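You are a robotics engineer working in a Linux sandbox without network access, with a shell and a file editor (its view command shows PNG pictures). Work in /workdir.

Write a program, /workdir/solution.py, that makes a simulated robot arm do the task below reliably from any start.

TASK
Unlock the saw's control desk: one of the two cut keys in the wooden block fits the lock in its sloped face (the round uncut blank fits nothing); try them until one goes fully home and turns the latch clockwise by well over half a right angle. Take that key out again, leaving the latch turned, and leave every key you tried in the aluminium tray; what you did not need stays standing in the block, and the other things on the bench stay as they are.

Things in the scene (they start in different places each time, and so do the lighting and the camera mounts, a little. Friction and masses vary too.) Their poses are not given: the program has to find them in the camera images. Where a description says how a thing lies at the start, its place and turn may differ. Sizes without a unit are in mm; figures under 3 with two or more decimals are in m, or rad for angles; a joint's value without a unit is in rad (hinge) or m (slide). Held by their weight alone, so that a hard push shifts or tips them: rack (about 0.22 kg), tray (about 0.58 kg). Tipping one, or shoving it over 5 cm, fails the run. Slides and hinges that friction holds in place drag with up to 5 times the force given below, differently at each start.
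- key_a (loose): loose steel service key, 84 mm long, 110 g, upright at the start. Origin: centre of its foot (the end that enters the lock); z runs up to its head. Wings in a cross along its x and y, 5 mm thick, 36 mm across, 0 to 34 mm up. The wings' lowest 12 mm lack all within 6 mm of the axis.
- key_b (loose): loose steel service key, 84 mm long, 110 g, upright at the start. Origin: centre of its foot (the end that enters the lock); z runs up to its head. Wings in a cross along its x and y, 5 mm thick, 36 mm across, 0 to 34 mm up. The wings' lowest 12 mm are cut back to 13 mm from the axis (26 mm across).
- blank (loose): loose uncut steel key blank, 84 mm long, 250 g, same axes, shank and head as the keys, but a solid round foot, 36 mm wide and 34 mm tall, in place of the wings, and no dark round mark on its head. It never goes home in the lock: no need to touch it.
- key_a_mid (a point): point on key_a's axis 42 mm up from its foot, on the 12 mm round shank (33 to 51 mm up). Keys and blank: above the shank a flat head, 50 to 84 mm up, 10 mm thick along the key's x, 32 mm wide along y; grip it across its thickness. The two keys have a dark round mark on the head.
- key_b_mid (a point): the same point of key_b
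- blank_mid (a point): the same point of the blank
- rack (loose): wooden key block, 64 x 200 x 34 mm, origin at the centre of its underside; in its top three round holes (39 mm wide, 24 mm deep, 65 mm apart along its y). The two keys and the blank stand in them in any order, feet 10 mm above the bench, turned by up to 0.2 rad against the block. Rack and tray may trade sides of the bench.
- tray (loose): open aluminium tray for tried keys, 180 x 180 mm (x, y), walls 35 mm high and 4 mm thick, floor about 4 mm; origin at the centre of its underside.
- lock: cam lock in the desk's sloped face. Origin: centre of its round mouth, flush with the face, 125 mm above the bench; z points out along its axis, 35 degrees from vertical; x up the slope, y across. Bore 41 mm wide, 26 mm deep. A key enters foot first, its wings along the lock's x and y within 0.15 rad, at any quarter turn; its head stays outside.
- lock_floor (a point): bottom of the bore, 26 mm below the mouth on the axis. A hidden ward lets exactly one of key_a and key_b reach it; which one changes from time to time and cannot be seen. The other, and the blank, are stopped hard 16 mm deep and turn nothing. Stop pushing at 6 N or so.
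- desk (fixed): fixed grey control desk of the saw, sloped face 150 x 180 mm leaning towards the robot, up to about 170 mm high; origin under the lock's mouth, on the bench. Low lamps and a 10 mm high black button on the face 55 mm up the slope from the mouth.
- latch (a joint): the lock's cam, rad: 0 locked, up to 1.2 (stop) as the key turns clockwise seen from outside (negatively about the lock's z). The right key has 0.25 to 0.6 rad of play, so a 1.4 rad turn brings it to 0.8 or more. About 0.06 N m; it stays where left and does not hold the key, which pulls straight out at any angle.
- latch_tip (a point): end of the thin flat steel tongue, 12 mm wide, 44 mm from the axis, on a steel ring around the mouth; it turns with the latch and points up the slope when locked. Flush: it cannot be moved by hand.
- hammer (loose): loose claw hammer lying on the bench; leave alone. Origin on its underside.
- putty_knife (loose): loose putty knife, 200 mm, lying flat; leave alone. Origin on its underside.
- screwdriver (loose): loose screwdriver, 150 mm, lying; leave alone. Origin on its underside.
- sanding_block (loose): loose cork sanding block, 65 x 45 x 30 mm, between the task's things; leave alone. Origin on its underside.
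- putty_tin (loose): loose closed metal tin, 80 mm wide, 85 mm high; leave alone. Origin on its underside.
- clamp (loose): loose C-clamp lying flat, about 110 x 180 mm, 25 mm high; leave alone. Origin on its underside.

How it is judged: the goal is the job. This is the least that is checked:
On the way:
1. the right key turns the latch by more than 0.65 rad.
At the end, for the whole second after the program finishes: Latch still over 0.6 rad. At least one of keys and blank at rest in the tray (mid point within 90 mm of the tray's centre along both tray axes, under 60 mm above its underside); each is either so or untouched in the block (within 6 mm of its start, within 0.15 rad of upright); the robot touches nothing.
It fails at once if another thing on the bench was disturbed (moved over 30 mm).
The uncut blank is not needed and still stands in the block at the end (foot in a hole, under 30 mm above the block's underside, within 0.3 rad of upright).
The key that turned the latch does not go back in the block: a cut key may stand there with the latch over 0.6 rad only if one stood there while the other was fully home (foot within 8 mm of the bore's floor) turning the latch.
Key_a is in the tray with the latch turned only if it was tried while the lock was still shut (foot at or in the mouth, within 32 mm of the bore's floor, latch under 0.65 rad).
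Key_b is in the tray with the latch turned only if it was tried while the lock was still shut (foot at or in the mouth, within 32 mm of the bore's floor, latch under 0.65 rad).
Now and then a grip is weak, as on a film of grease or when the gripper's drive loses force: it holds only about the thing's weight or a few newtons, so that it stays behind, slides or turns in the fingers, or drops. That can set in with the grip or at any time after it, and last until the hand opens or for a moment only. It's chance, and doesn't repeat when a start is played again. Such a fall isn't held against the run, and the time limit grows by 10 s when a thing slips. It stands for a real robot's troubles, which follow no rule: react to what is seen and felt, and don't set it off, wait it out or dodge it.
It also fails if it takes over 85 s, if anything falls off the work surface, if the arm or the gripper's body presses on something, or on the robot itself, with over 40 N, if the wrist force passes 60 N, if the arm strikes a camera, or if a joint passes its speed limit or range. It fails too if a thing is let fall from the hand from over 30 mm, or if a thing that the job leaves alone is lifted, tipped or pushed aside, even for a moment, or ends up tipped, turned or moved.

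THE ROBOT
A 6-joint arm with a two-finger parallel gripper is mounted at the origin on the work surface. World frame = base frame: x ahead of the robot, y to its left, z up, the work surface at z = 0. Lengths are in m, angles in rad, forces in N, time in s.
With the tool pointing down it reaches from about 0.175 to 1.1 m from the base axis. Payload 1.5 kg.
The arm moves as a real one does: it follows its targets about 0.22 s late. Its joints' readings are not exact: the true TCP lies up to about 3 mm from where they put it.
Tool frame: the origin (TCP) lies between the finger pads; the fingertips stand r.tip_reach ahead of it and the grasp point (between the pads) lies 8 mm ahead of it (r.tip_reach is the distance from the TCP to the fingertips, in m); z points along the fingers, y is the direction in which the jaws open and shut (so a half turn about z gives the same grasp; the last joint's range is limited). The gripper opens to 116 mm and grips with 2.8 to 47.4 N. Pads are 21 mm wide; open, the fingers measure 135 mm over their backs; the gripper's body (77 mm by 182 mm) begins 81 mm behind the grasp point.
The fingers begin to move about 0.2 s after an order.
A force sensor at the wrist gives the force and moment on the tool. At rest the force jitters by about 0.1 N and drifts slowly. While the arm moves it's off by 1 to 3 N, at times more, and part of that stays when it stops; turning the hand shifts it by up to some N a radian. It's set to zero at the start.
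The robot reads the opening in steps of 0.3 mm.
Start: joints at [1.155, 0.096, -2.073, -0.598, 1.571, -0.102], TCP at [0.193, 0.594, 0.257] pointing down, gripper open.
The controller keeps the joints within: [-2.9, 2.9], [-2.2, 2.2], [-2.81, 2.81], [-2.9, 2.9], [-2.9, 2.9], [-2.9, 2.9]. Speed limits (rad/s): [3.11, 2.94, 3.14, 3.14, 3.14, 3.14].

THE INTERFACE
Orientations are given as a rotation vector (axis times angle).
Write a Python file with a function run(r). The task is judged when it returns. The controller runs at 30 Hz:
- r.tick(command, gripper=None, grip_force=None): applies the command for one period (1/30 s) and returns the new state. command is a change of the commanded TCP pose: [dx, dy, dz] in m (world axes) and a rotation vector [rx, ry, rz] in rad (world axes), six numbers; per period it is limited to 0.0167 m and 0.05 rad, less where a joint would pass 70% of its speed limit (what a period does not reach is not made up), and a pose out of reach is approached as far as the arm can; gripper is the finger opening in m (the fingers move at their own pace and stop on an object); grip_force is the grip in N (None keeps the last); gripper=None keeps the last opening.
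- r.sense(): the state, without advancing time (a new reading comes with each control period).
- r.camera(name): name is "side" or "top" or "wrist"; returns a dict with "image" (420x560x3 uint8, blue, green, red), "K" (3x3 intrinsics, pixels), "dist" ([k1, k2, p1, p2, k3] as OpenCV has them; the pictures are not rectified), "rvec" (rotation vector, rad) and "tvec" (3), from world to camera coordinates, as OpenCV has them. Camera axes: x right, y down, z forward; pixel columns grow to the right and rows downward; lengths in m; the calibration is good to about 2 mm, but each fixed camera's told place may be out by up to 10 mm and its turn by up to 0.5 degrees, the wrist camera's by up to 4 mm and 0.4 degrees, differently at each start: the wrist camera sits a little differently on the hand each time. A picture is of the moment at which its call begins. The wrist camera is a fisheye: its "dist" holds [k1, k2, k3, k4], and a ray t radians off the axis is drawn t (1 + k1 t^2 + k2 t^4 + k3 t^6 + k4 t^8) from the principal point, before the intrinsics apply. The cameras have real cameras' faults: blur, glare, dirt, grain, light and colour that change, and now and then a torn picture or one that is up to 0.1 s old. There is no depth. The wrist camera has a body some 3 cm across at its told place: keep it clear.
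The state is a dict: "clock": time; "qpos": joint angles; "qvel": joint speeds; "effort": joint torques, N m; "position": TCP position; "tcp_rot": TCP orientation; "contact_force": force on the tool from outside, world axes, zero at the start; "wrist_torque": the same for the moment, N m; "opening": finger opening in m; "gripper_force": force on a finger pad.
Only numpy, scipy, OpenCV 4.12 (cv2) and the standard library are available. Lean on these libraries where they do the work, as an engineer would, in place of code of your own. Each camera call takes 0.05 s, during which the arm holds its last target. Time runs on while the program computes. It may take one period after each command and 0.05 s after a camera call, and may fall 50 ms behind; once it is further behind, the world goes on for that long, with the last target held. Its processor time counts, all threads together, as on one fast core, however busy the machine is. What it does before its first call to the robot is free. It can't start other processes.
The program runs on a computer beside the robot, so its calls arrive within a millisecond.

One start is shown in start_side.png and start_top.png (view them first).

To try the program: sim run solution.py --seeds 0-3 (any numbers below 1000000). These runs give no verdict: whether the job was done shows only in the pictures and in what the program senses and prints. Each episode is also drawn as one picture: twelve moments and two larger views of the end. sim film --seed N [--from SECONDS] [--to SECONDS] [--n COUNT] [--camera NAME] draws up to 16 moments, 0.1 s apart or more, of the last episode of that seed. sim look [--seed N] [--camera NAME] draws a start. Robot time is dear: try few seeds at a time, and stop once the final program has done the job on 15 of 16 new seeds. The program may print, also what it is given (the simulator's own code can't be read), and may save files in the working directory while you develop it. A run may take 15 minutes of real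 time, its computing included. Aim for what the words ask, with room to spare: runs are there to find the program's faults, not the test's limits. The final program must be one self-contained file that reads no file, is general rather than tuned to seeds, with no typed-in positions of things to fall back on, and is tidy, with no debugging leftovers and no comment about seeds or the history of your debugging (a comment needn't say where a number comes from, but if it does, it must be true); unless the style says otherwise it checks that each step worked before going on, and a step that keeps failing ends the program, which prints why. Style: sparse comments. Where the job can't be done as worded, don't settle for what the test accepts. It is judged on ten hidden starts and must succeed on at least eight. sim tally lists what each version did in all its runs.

```bash
cd /workdir; ls -la; sim --help; nproc; python3 -c "import cv2,scipy;print(cv2.__version__,scipy.__version__)"
```

View /workdir/start_side.png

View /workdir/start_top.png

```text
total 588
drwxr-xr-x  3 agent agent   4096 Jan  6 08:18 .
drwxr-xr-x 23 root  root    4096 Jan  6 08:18 ..
drwxr-xr-x  2 agent agent   4096 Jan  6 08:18 pics
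-rw-r--r--  1 agent agent 317072 Jan  1  1970 start_side.png
-rw-r--r--  1 agent agent 266374 Jan  1  1970 start_top.png
usage: sim [-h] {run,look,film,tally} ...

positional arguments:
  {run,look,film,tally}

options:
  -h, --help            show this help message and exit
4
4.12.0 1.16.1
```

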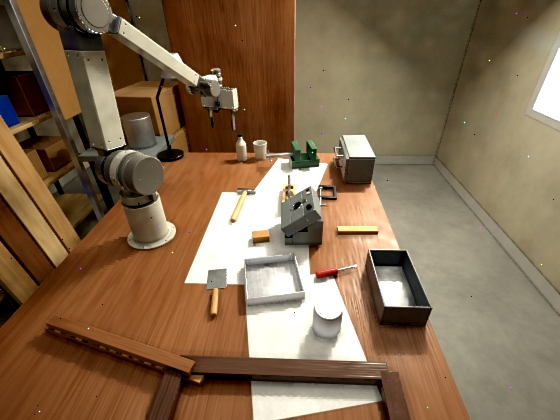

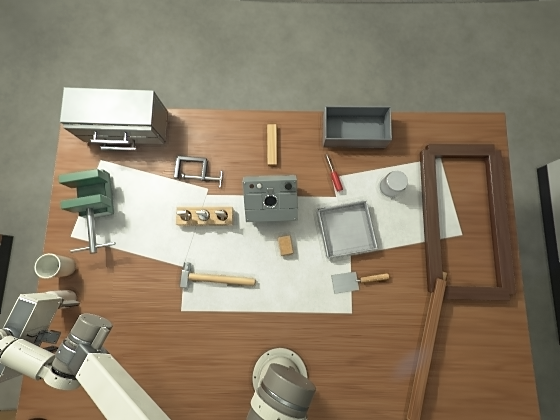

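```bash
cd /workdir; for c in run look film tally; do sim $c --help; done; ls pics; sim look --seed 1 --camera wrist; sim look --seed 1 --camera top;  sim look --seed 2; ls pics
```

```text
usage: sim run [-h] [--seeds SEEDS] [--film] program

positional arguments:
  program

options:
  -h, --help     show this help message and exit
  --seeds SEEDS
  --film
usage: sim look [-h] [--seed SEED] [--camera CAMERA]

options:
  -h, --help       show this help message and exit
  --seed SEED
  --camera CAMERA
usage: sim film [-h] [--seed SEED] [--from START] [--to STOP] [--n N]
                [--camera CAMERA]

options:
  -h, --help       show this help message and exit
  --seed SEED
  --from START
  --to STOP
  --n N
  --camera CAMERA
usage: sim tally [-h] [program]

positional arguments:
  program

options:
  -h, --help  show this help message and exit
picture: /workdir/pics/look_1.png
picture: /workdir/pics/look_2.png
picture: /workdir/pics/look_3.png
look_1.png
look_2.png
look_3.png
```

View /workdir/pics/look_1.png

View /workdir/pics/look_2.png

View /workdir/pics/look_3.png

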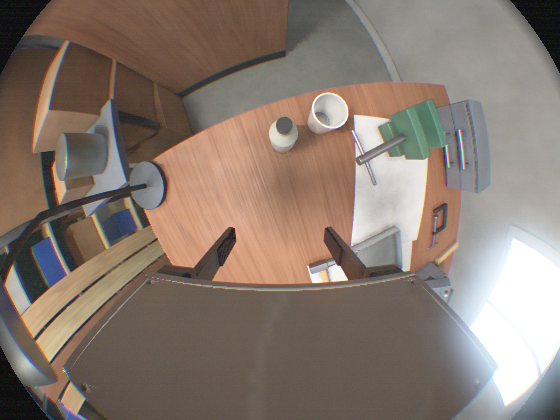

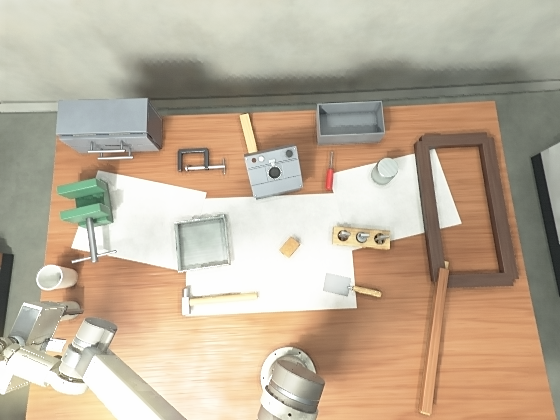

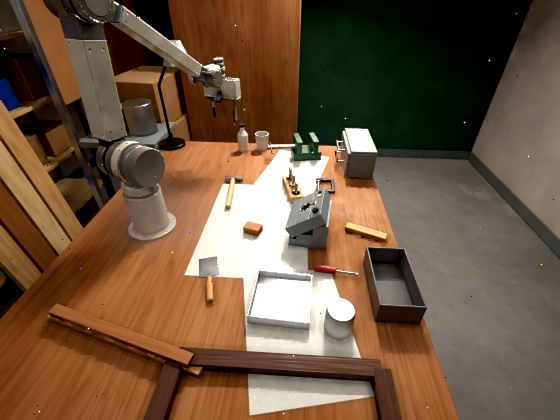

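```bash
cd /workdir; mkdir -p d; cat > probe0.py <<'E'
import numpy as np, cv2, pickle, os, time
from scipy.spatial.transform import Rotation as Rot
def run(r):
    np.set_printoptions(precision=4,suppress=True)
    s=r.sense(); print(s, r.tip_reach, [a for a in dir(r) if a[0]!='_'])
    out={'s':s}
    for n in ('top','side','wrist'):
        c=r.camera(n); out[n]=c
        R=Rot.from_rotvec(c['rvec']).as_matrix(); p=-R.T@c['tvec']
        print(n,c['K'],c['dist'],p,R)
    Rt=Rot.from_rotvec(s['tcp_rot']).as_matrix()
    print('Rt',Rt,'cam in tool',Rt.T@(p-s['position']),Rt.T@R.T)
    out['tops']=[r.camera('top')['image'] for i in range(3)]
    k=len([f for f in os.listdir('d') if f.startswith('p0')])
    pickle.dump(out,open('d/p0_%d_%d.pk'%(k,os.getpid()),'wb'))
E
sim run probe0.py --seeds 0-1; ls d pics
```

```text
seed 0: ran (1.6 s)
  peaks (forces smoothed over 0.04 s; joint_speed as a share of its limit): {'wrist_N': 0.02, 'joint_speed': 0.0}
  printed:
    {'clock': 0.0, 'qpos': array([ 1.1545,  0.096 , -2.0738, -0.5975,  1.5708, -0.1025]), 'qvel': array([ 0.0015, -0.0008, -0.0027, -0.0003, -0.0023, -0.0002]), 'effort': array([  0.0514, -20.3731,  20.8005,  -2.4385,  -0.0156,   0.0268]), 'position': array([0.1928, 0.5941, 0.2567]), 'tcp_rot': array([ 2.5406,  1.8466, -0.0021]), 'contact_force': array([0., 0., 0.]), 'wrist_torque': array([-0.    , -0.0007,  0.0004]), 'gripper_force': 0.0, 'opening': 0.11613} 0.019 ['PlanningError', 'camera', 'sense', 'tick', 'tip_reach']
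    top [[344.1375   0.     283.875 ]
     [  0.     344.1375 215.7125]
     [  0.       0.       1.    ]] [0.0516 0.     0.     0.     0.    ] [ 0.3088 -0.0113  1.2334] [[-0.0101 -0.9999  0.0014]
     [-0.9814  0.0097 -0.1917]
     [ 0.1916 -0.0033 -0.9815]]
    side [[305.6783   0.     282.895 ]
     [  0.     305.6783 212.9883]
     [  0.       0.       1.    ]] [0. 0. 0. 0. 0.] [ 0.5917 -0.952   0.749 ] [[ 0.9973  0.0736  0.0053]
     [ 0.0456 -0.559  -0.8279]
     [-0.0579  0.8259 -0.5608]]
    wrist [[151.3458   0.     279.5   ]
     [  0.     151.3458 209.5   ]
     [  0.       0.       1.    ]] [ 0.1158 -0.0274  0.      0.    ] [0.2163 0.6732 0.4172] [[ 0.9511 -0.309   0.0008]
     [-0.2971 -0.9138  0.277 ]
     [-0.0848 -0.2636 -0.9609]]
    Rt [[ 0.3087  0.9512 -0.0006]
     [ 0.9512 -0.3087 -0.0014]
     [-0.0016 -0.0002 -1.    ]] cam in tool [ 0.0823 -0.0021 -0.1607] [[-0.0004 -0.9613 -0.2755]
     [ 1.     -0.0006  0.0009]
     [-0.001  -0.2755  0.9613]]
seed 1: ran (1.6 s)
  peaks (forces smoothed over 0.04 s; joint_speed as a share of its limit): {'wrist_N': 0.02, 'joint_speed': 0.0}
  printed:
    {'clock': 0.0, 'qpos': array([ 1.1545,  0.096 , -2.0738, -0.5975,  1.5708, -0.1025]), 'qvel': array([-0.0004,  0.0005, -0.0023,  0.0007,  0.003 ,  0.0022]), 'effort': array([  0.0659, -20.4609,  20.8337,  -2.4285,   0.0584,   0.0624]), 'position': array([0.1928, 0.5941, 0.2567]), 'tcp_rot': array([ 2.5406,  1.8466, -0.0021]), 'contact_force': array([0., 0., 0.]), 'wrist_torque': array([0.0081, 0.0054, 0.0031]), 'gripper_force': 0.0, 'opening': 0.11613} 0.019 ['PlanningError', 'camera', 'sense', 'tick', 'tip_reach']
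    top [[344.1375   0.     283.875 ]
     [  0.     344.1375 215.7125]
     [  0.       0.       1.    ]] [0.0516 0.     0.     0.     0.    ] [0.2863 0.0008 1.2513] [[-0.0415 -0.9991 -0.0119]
     [-0.9789  0.0431 -0.1997]
     [ 0.2     0.0033 -0.9798]]
    side [[305.6783   0.     282.895 ]
     [  0.     305.6783 212.9883]
     [  0.       0.       1.    ]] [0. 0. 0. 0. 0.] [ 0.5913 -0.9381  0.7639] [[ 0.9983  0.0519 -0.0246]
     [ 0.0096 -0.5741 -0.8187]
     [-0.0566  0.8171 -0.5737]]
    wrist [[151.3458   0.     279.5   ]
     [  0.     151.3458 209.5   ]
     [  0.       0.       1.    ]] [ 0.1158 -0.0274  0.      0.    ] [0.2163 0.6732 0.4172] [[ 0.9511 -0.309   0.0008]
     [-0.2971 -0.9138  0.277 ]
     [-0.0848 -0.2636 -0.9609]]
    Rt [[ 0.3087  0.9512 -0.0006]
     [ 0.9512 -0.3087 -0.0014]
     [-0.0016 -0.0002 -1.    ]] cam in tool [ 0.0823 -0.0021 -0.1607] [[-0.0004 -0.9613 -0.2755]
     [ 1.     -0.0006  0.0009]
     [-0.001  -0.2755  0.9613]]
2 run
d:
p0_0_1051.pk
p0_1_1050.pk

pics:
look_1.png
look_2.png
look_3.png
```

```bash
cd /workdir; mkdir -p tops; for s in $(seq 0 23); do f=$(sim look --seed $s --camera top | awk '{print $2}'); mv $f tops/$s.png; done
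python3 -c "
import cv2,numpy as np
for k in range(2):
  ims=[cv2.resize(cv2.imread(f'tops/{s}.png')[110:310,130:450],None,fx=1.8,fy=1.8,interpolation=cv2.INTER_CUBIC) for s in range(12*k,12*k+12)]
  cv2.imwrite(f'm{k}.png',np.vstack([np.hstack(ims[i*3:i*3+3]) for i in range(4)]))
"
```

View /workdir/m0.png

View /workdir/m1.png

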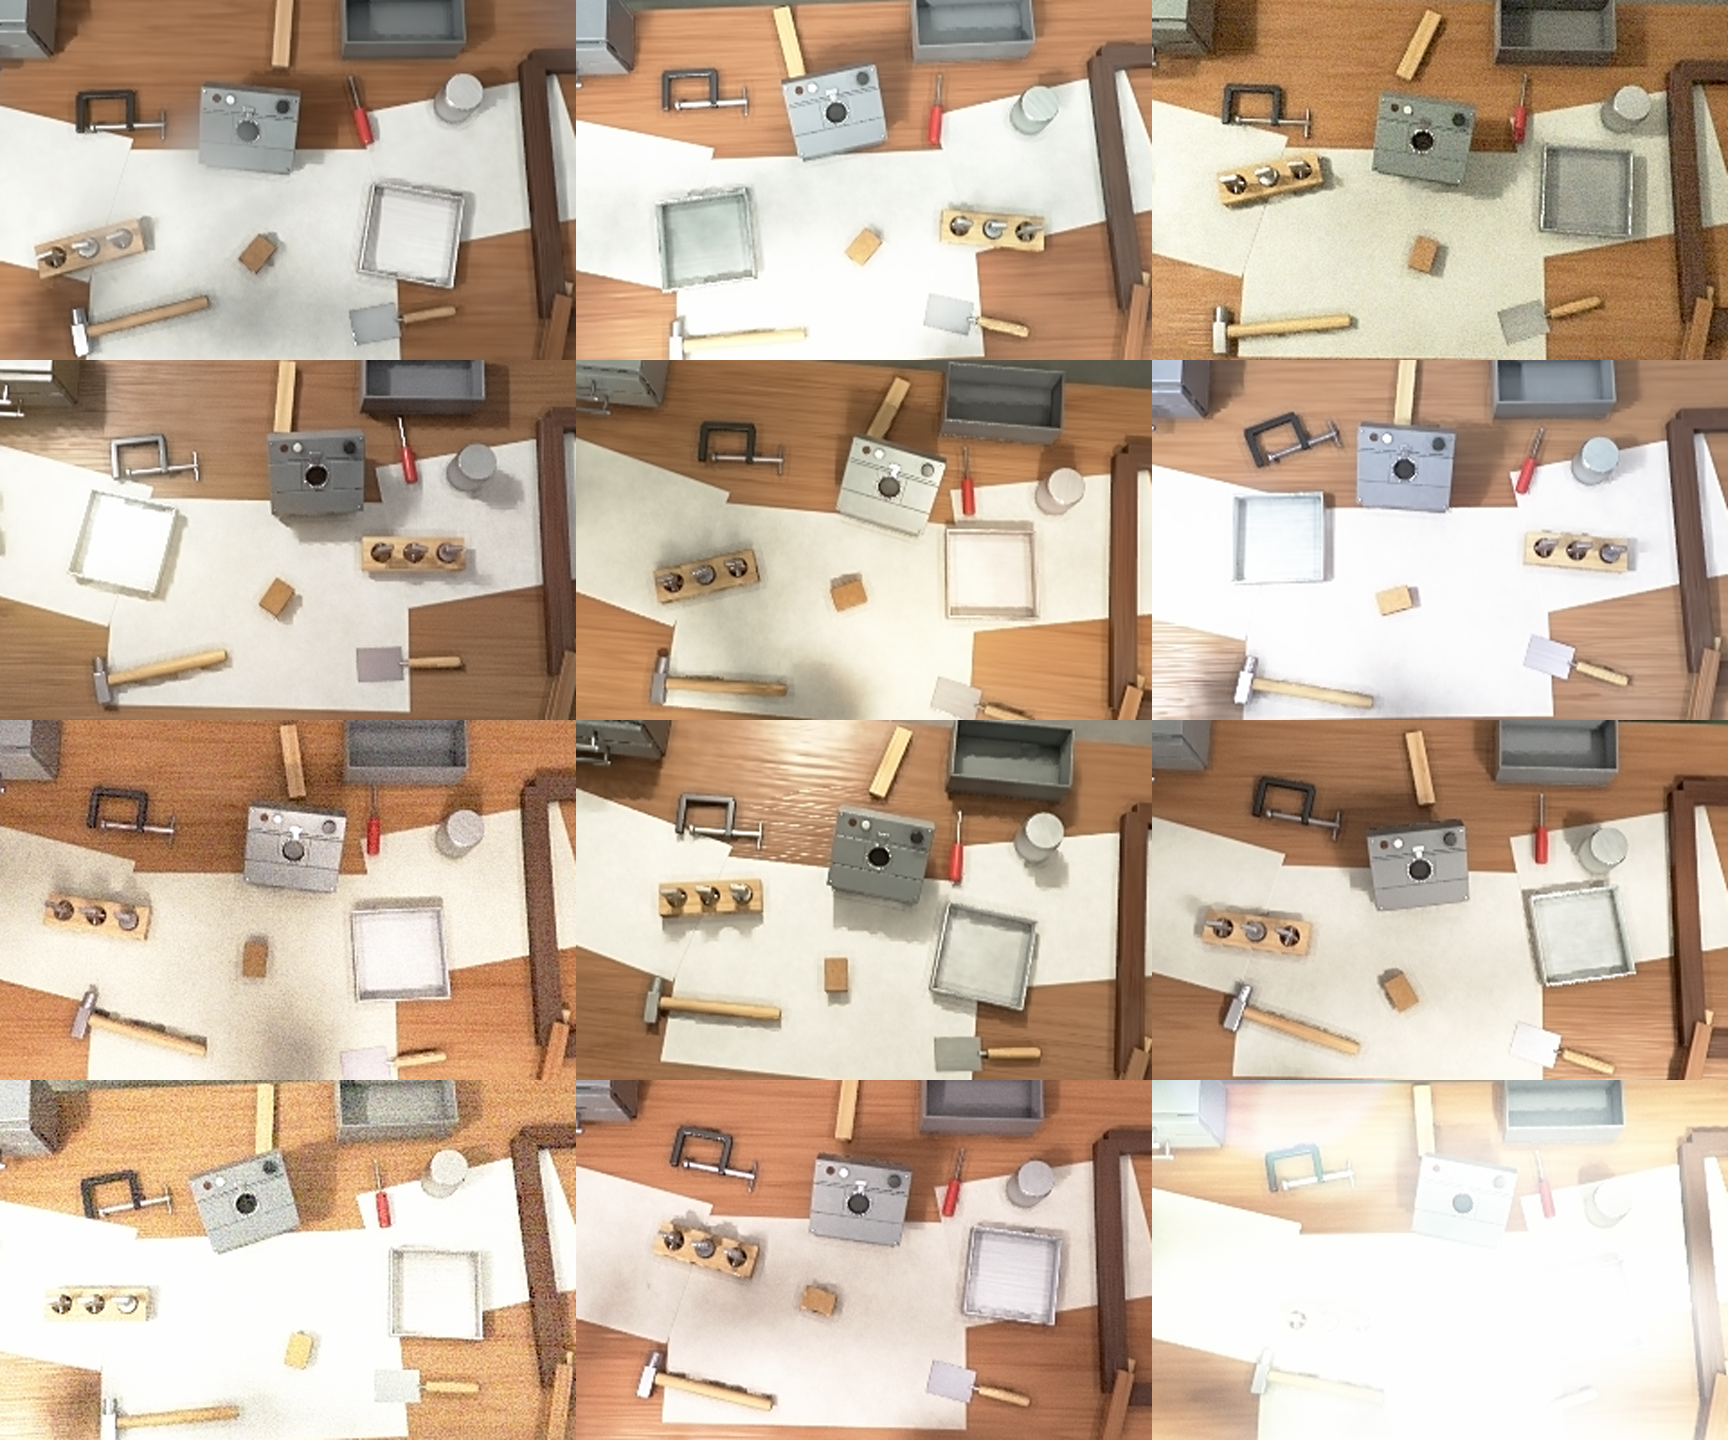

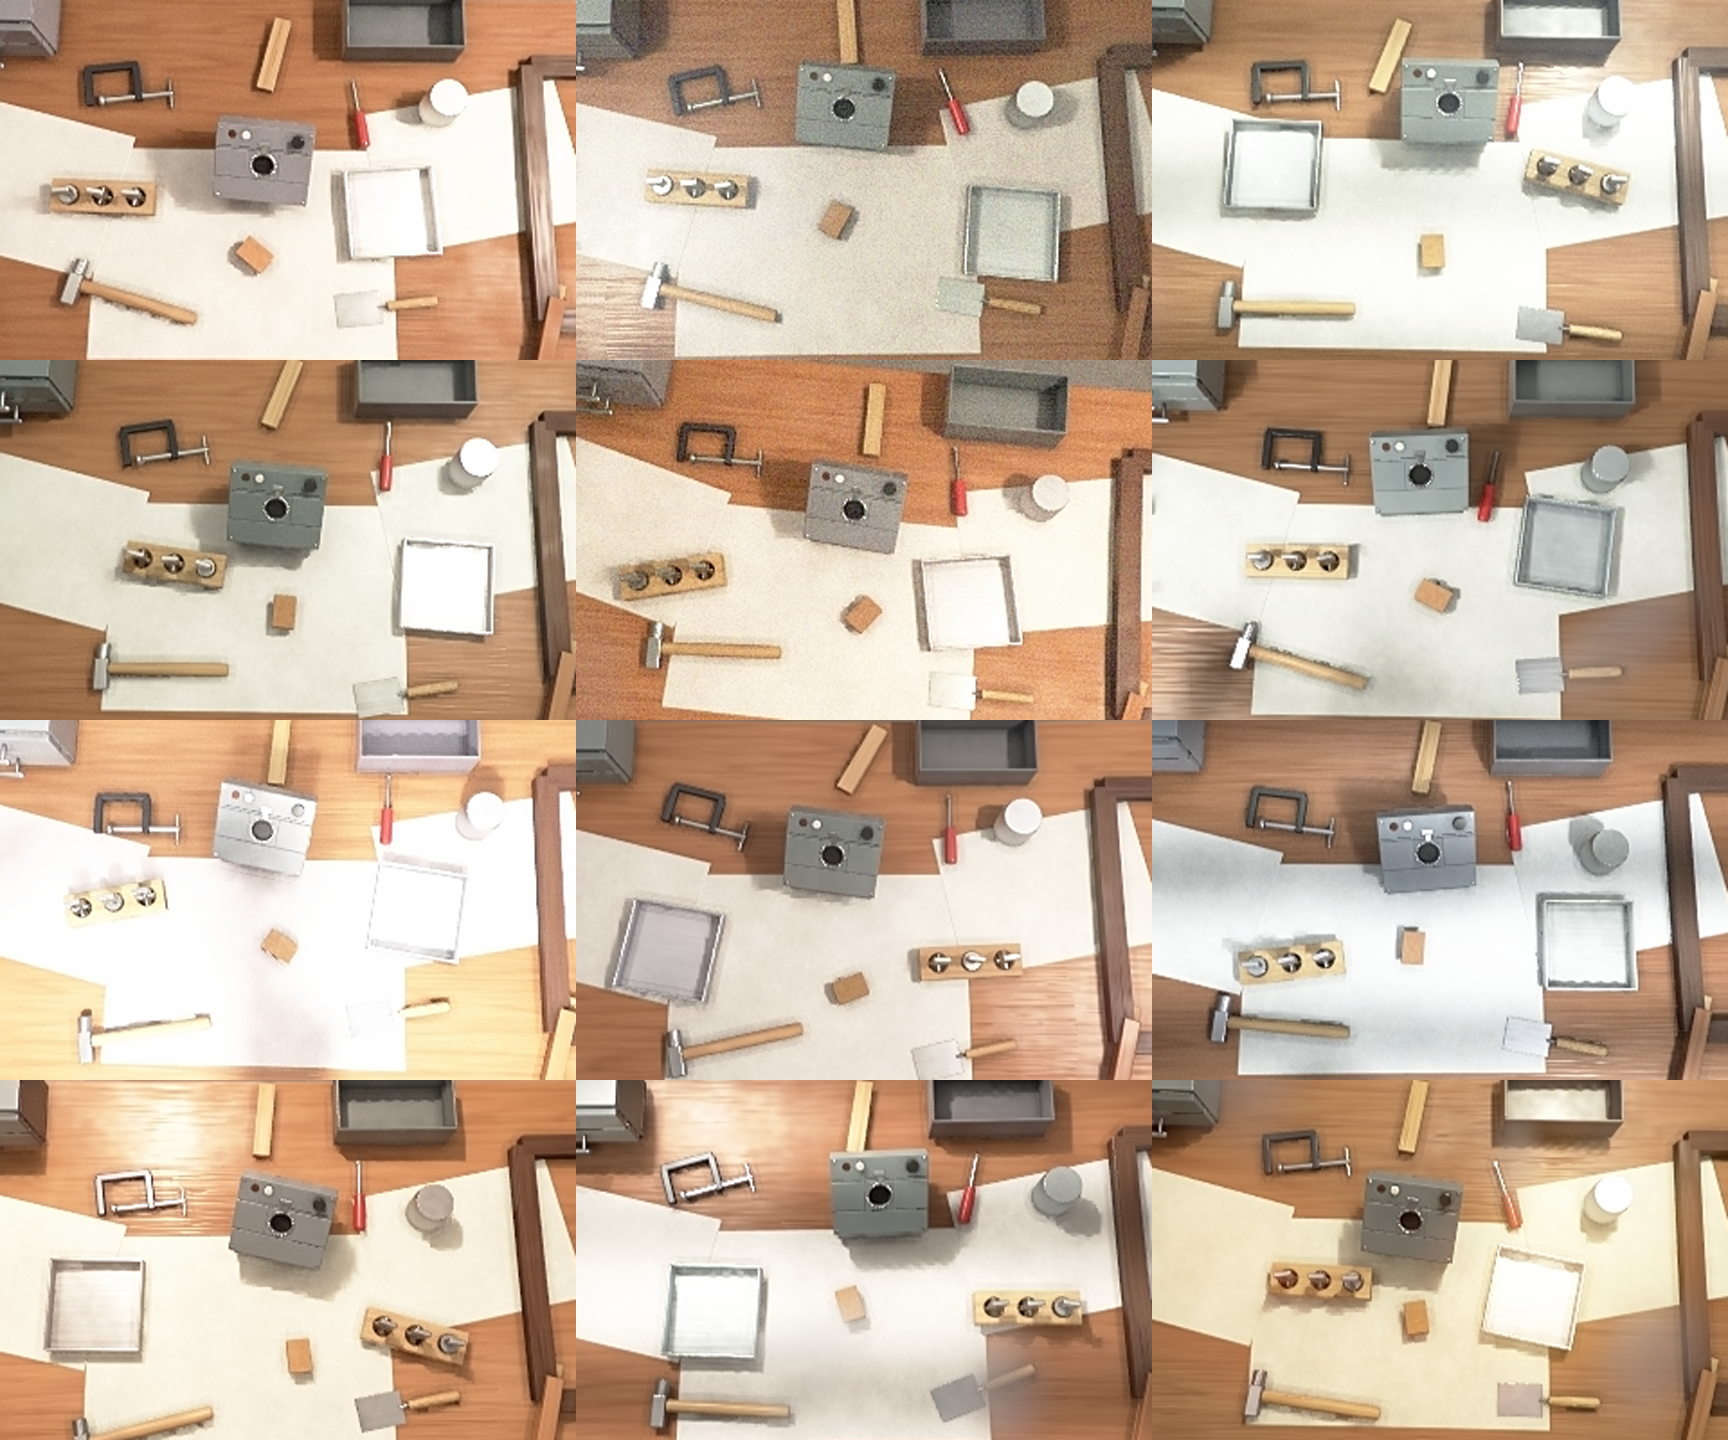

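```bash
cd /workdir; cat > probe1.py <<'E'
import numpy as np, cv2, pickle, os, time
from scipy.spatial.transform import Rotation as Rot
def down(yaw): return Rot.from_euler('z',yaw)*Rot.from_euler('x',np.pi)
def run(r):
    np.set_printoptions(precision=4,suppress=True,linewidth=200)
    s=r.sense(); P=[s['position'].copy(),Rot.from_rotvec(s['tcp_rot'])]
    log=[];shots=[]
    def tick(c,g=None):
        s=r.tick(c,g); log.append((s,P[0].copy(),P[1].as_rotvec())); return s
    def move(p,R,g=None):
        p=np.array(p);d=p-P[0];w=(R*P[1].inv()).as_rotvec()
        n=int(max(np.linalg.norm(d)/0.009,np.linalg.norm(w)/0.028,12))
        u=np.diff(0.5-0.5*np.cos(np.linspace(0,np.pi,n+1)))
        for k in u:
            P[0]=P[0]+d*k;P[1]=Rot.from_rotvec(w*k)*P[1]; tick(np.r_[d*k,w*k],g)
        for i in range(15): s=tick(np.zeros(6))
        print(s['clock'],s['position']-p,(Rot.from_rotvec(s['tcp_rot'])*R.inv()).as_rotvec(),s['qpos'],s['contact_force'])
        shots.append((s,r.camera('wrist')))
    c=r.camera('top')
    def bp(px,z):
        R=cv2.Rodrigues(np.array(c['rvec']))[0];o=-R.T@c['tvec'];u=cv2.undistortPoints(np.array([[px]],float),c['K'],np.array(c['dist']))[0,0]
        d=R.T@np.r_[u,1];return o+d*(z-o[2])/d[2]
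    rack=bp((180,248),.034);lock=bp((268,183),.125);print(rack,lock)
    move([.40,0,.27],down(0))
    move([rack[0]-.12,rack[1],.13],down(0))
    move([rack[0]-.05,rack[1],.125],down(0))
    move([rack[0],rack[1],.125],down(np.pi/2+.25))
    move([rack[0],rack[1]-.065,.125],down(np.pi/2+.25))
    move([rack[0],rack[1]-.065,.24],down(np.pi/2+.25))
    T=Rot.from_euler('y',-np.radians(35)); n=T.apply([0,0,1])
    move(lock+n*.11,T*down(np.pi/2))
    move(lock+n*.11,T*down(0))
    move(lock+n*.05-T.apply([.03,0,0]),T*down(0),.01)
    pickle.dump((shots,log),open('d/p1.pk','wb'))
E
sim run probe1.py --seeds 0; python3 -c "
import cv2,numpy as np,pickle
sh,log=pickle.load(open('d/p1.pk','rb'))
ims=[c['image'] for s,c in sh]
cv2.imwrite('m0.png',np.vstack([np.hstack(ims[i*3:i*3+3]) for i in range(3)]))
ims=[cv2.resize(i[110:290,180:380],None,fx=3,fy=3,interpolation=cv2.INTER_CUBIC) for i in ims]
cv2.imwrite('m1.png',np.vstack([np.hstack(ims[i*3:i*3+3]) for i in range(3)]))
"
```

View /workdir/m0.png

View /workdir/m1.png

```text
seed 0: ran (16.67 s)
  peaks (forces smoothed over 0.04 s; joint_speed as a share of its limit): {'wrist_N': 1.7, 'joint_speed': 0.52}
  printed:
    [0.4324 0.3461 0.034 ] [0.6371 0.0369 0.125 ]
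    2.85 [-0.0005  0.0013  0.0004] [-0.0002 -0.0011  0.0016] [-0.1574 -0.4834 -2.5005 -0.4474  1.5708 -0.1589] [ 1.2533 -1.6251 -0.0411]
    4.8 [ 0.0007 -0.0007  0.0015] [ 0.0007 -0.0022 -0.0014] [ 0.6972  0.0258 -2.5111 -0.9683  1.57    0.6986] [ 1.2673 -1.48   -0.2786]
    5.75 [-0.0009  0.0005  0.001 ] [ 0.0002 -0.0019  0.0003] [ 0.6135  0.1352 -2.4063 -0.9723  1.5698  0.6132] [ 1.4482 -1.6553  0.0127]
    8.4667 [0.0004 0.0004 0.001 ] [ 0.0017 -0.001  -0.0011] [ 0.5592  0.203  -2.3196 -0.9536  1.5717 -1.2604] [-1.3165 -0.086   0.1864]
    9.4167 [0.0004 0.0013 0.0007] [0.0013 0.0005 0.0004] [ 0.4536  0.1382 -2.4027 -0.9702  1.5722 -1.3676] [-0.9056  0.0554  0.0784]
    10.3667 [-0.0011 -0.0001 -0.003 ] [0.0001 0.003  0.0003] [ 0.4524 -0.109  -2.326  -0.6436  1.5722 -1.3688] [-1.0214 -0.4779 -0.2923]
    11.95 [0.0015 0.0013 0.0037] [ 0.0008 -0.003   0.002 ] [-0.0586  0.2042 -2.4964 -1.7428  1.6063 -1.6199] [ 0.1355 -0.0452 -0.4659]
    14.3667 [0.0004 0.0002 0.001 ] [-0.0006 -0.002   0.0009] [-0.0603  0.2102 -2.499  -1.7504  1.6055 -0.0505] [ 0.8888 -1.2631  1.1117]
    15.3167 [-0.0006 -0.0006  0.002 ] [-0.0001 -0.0017 -0.002 ] [-0.0604  0.4347 -2.4711 -1.9468  1.6043 -0.0479] [ 1.0225 -1.5954  0.9164]
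seed 0 drawn, picture: /workdir/pics/film_3_0.png
1 run
```

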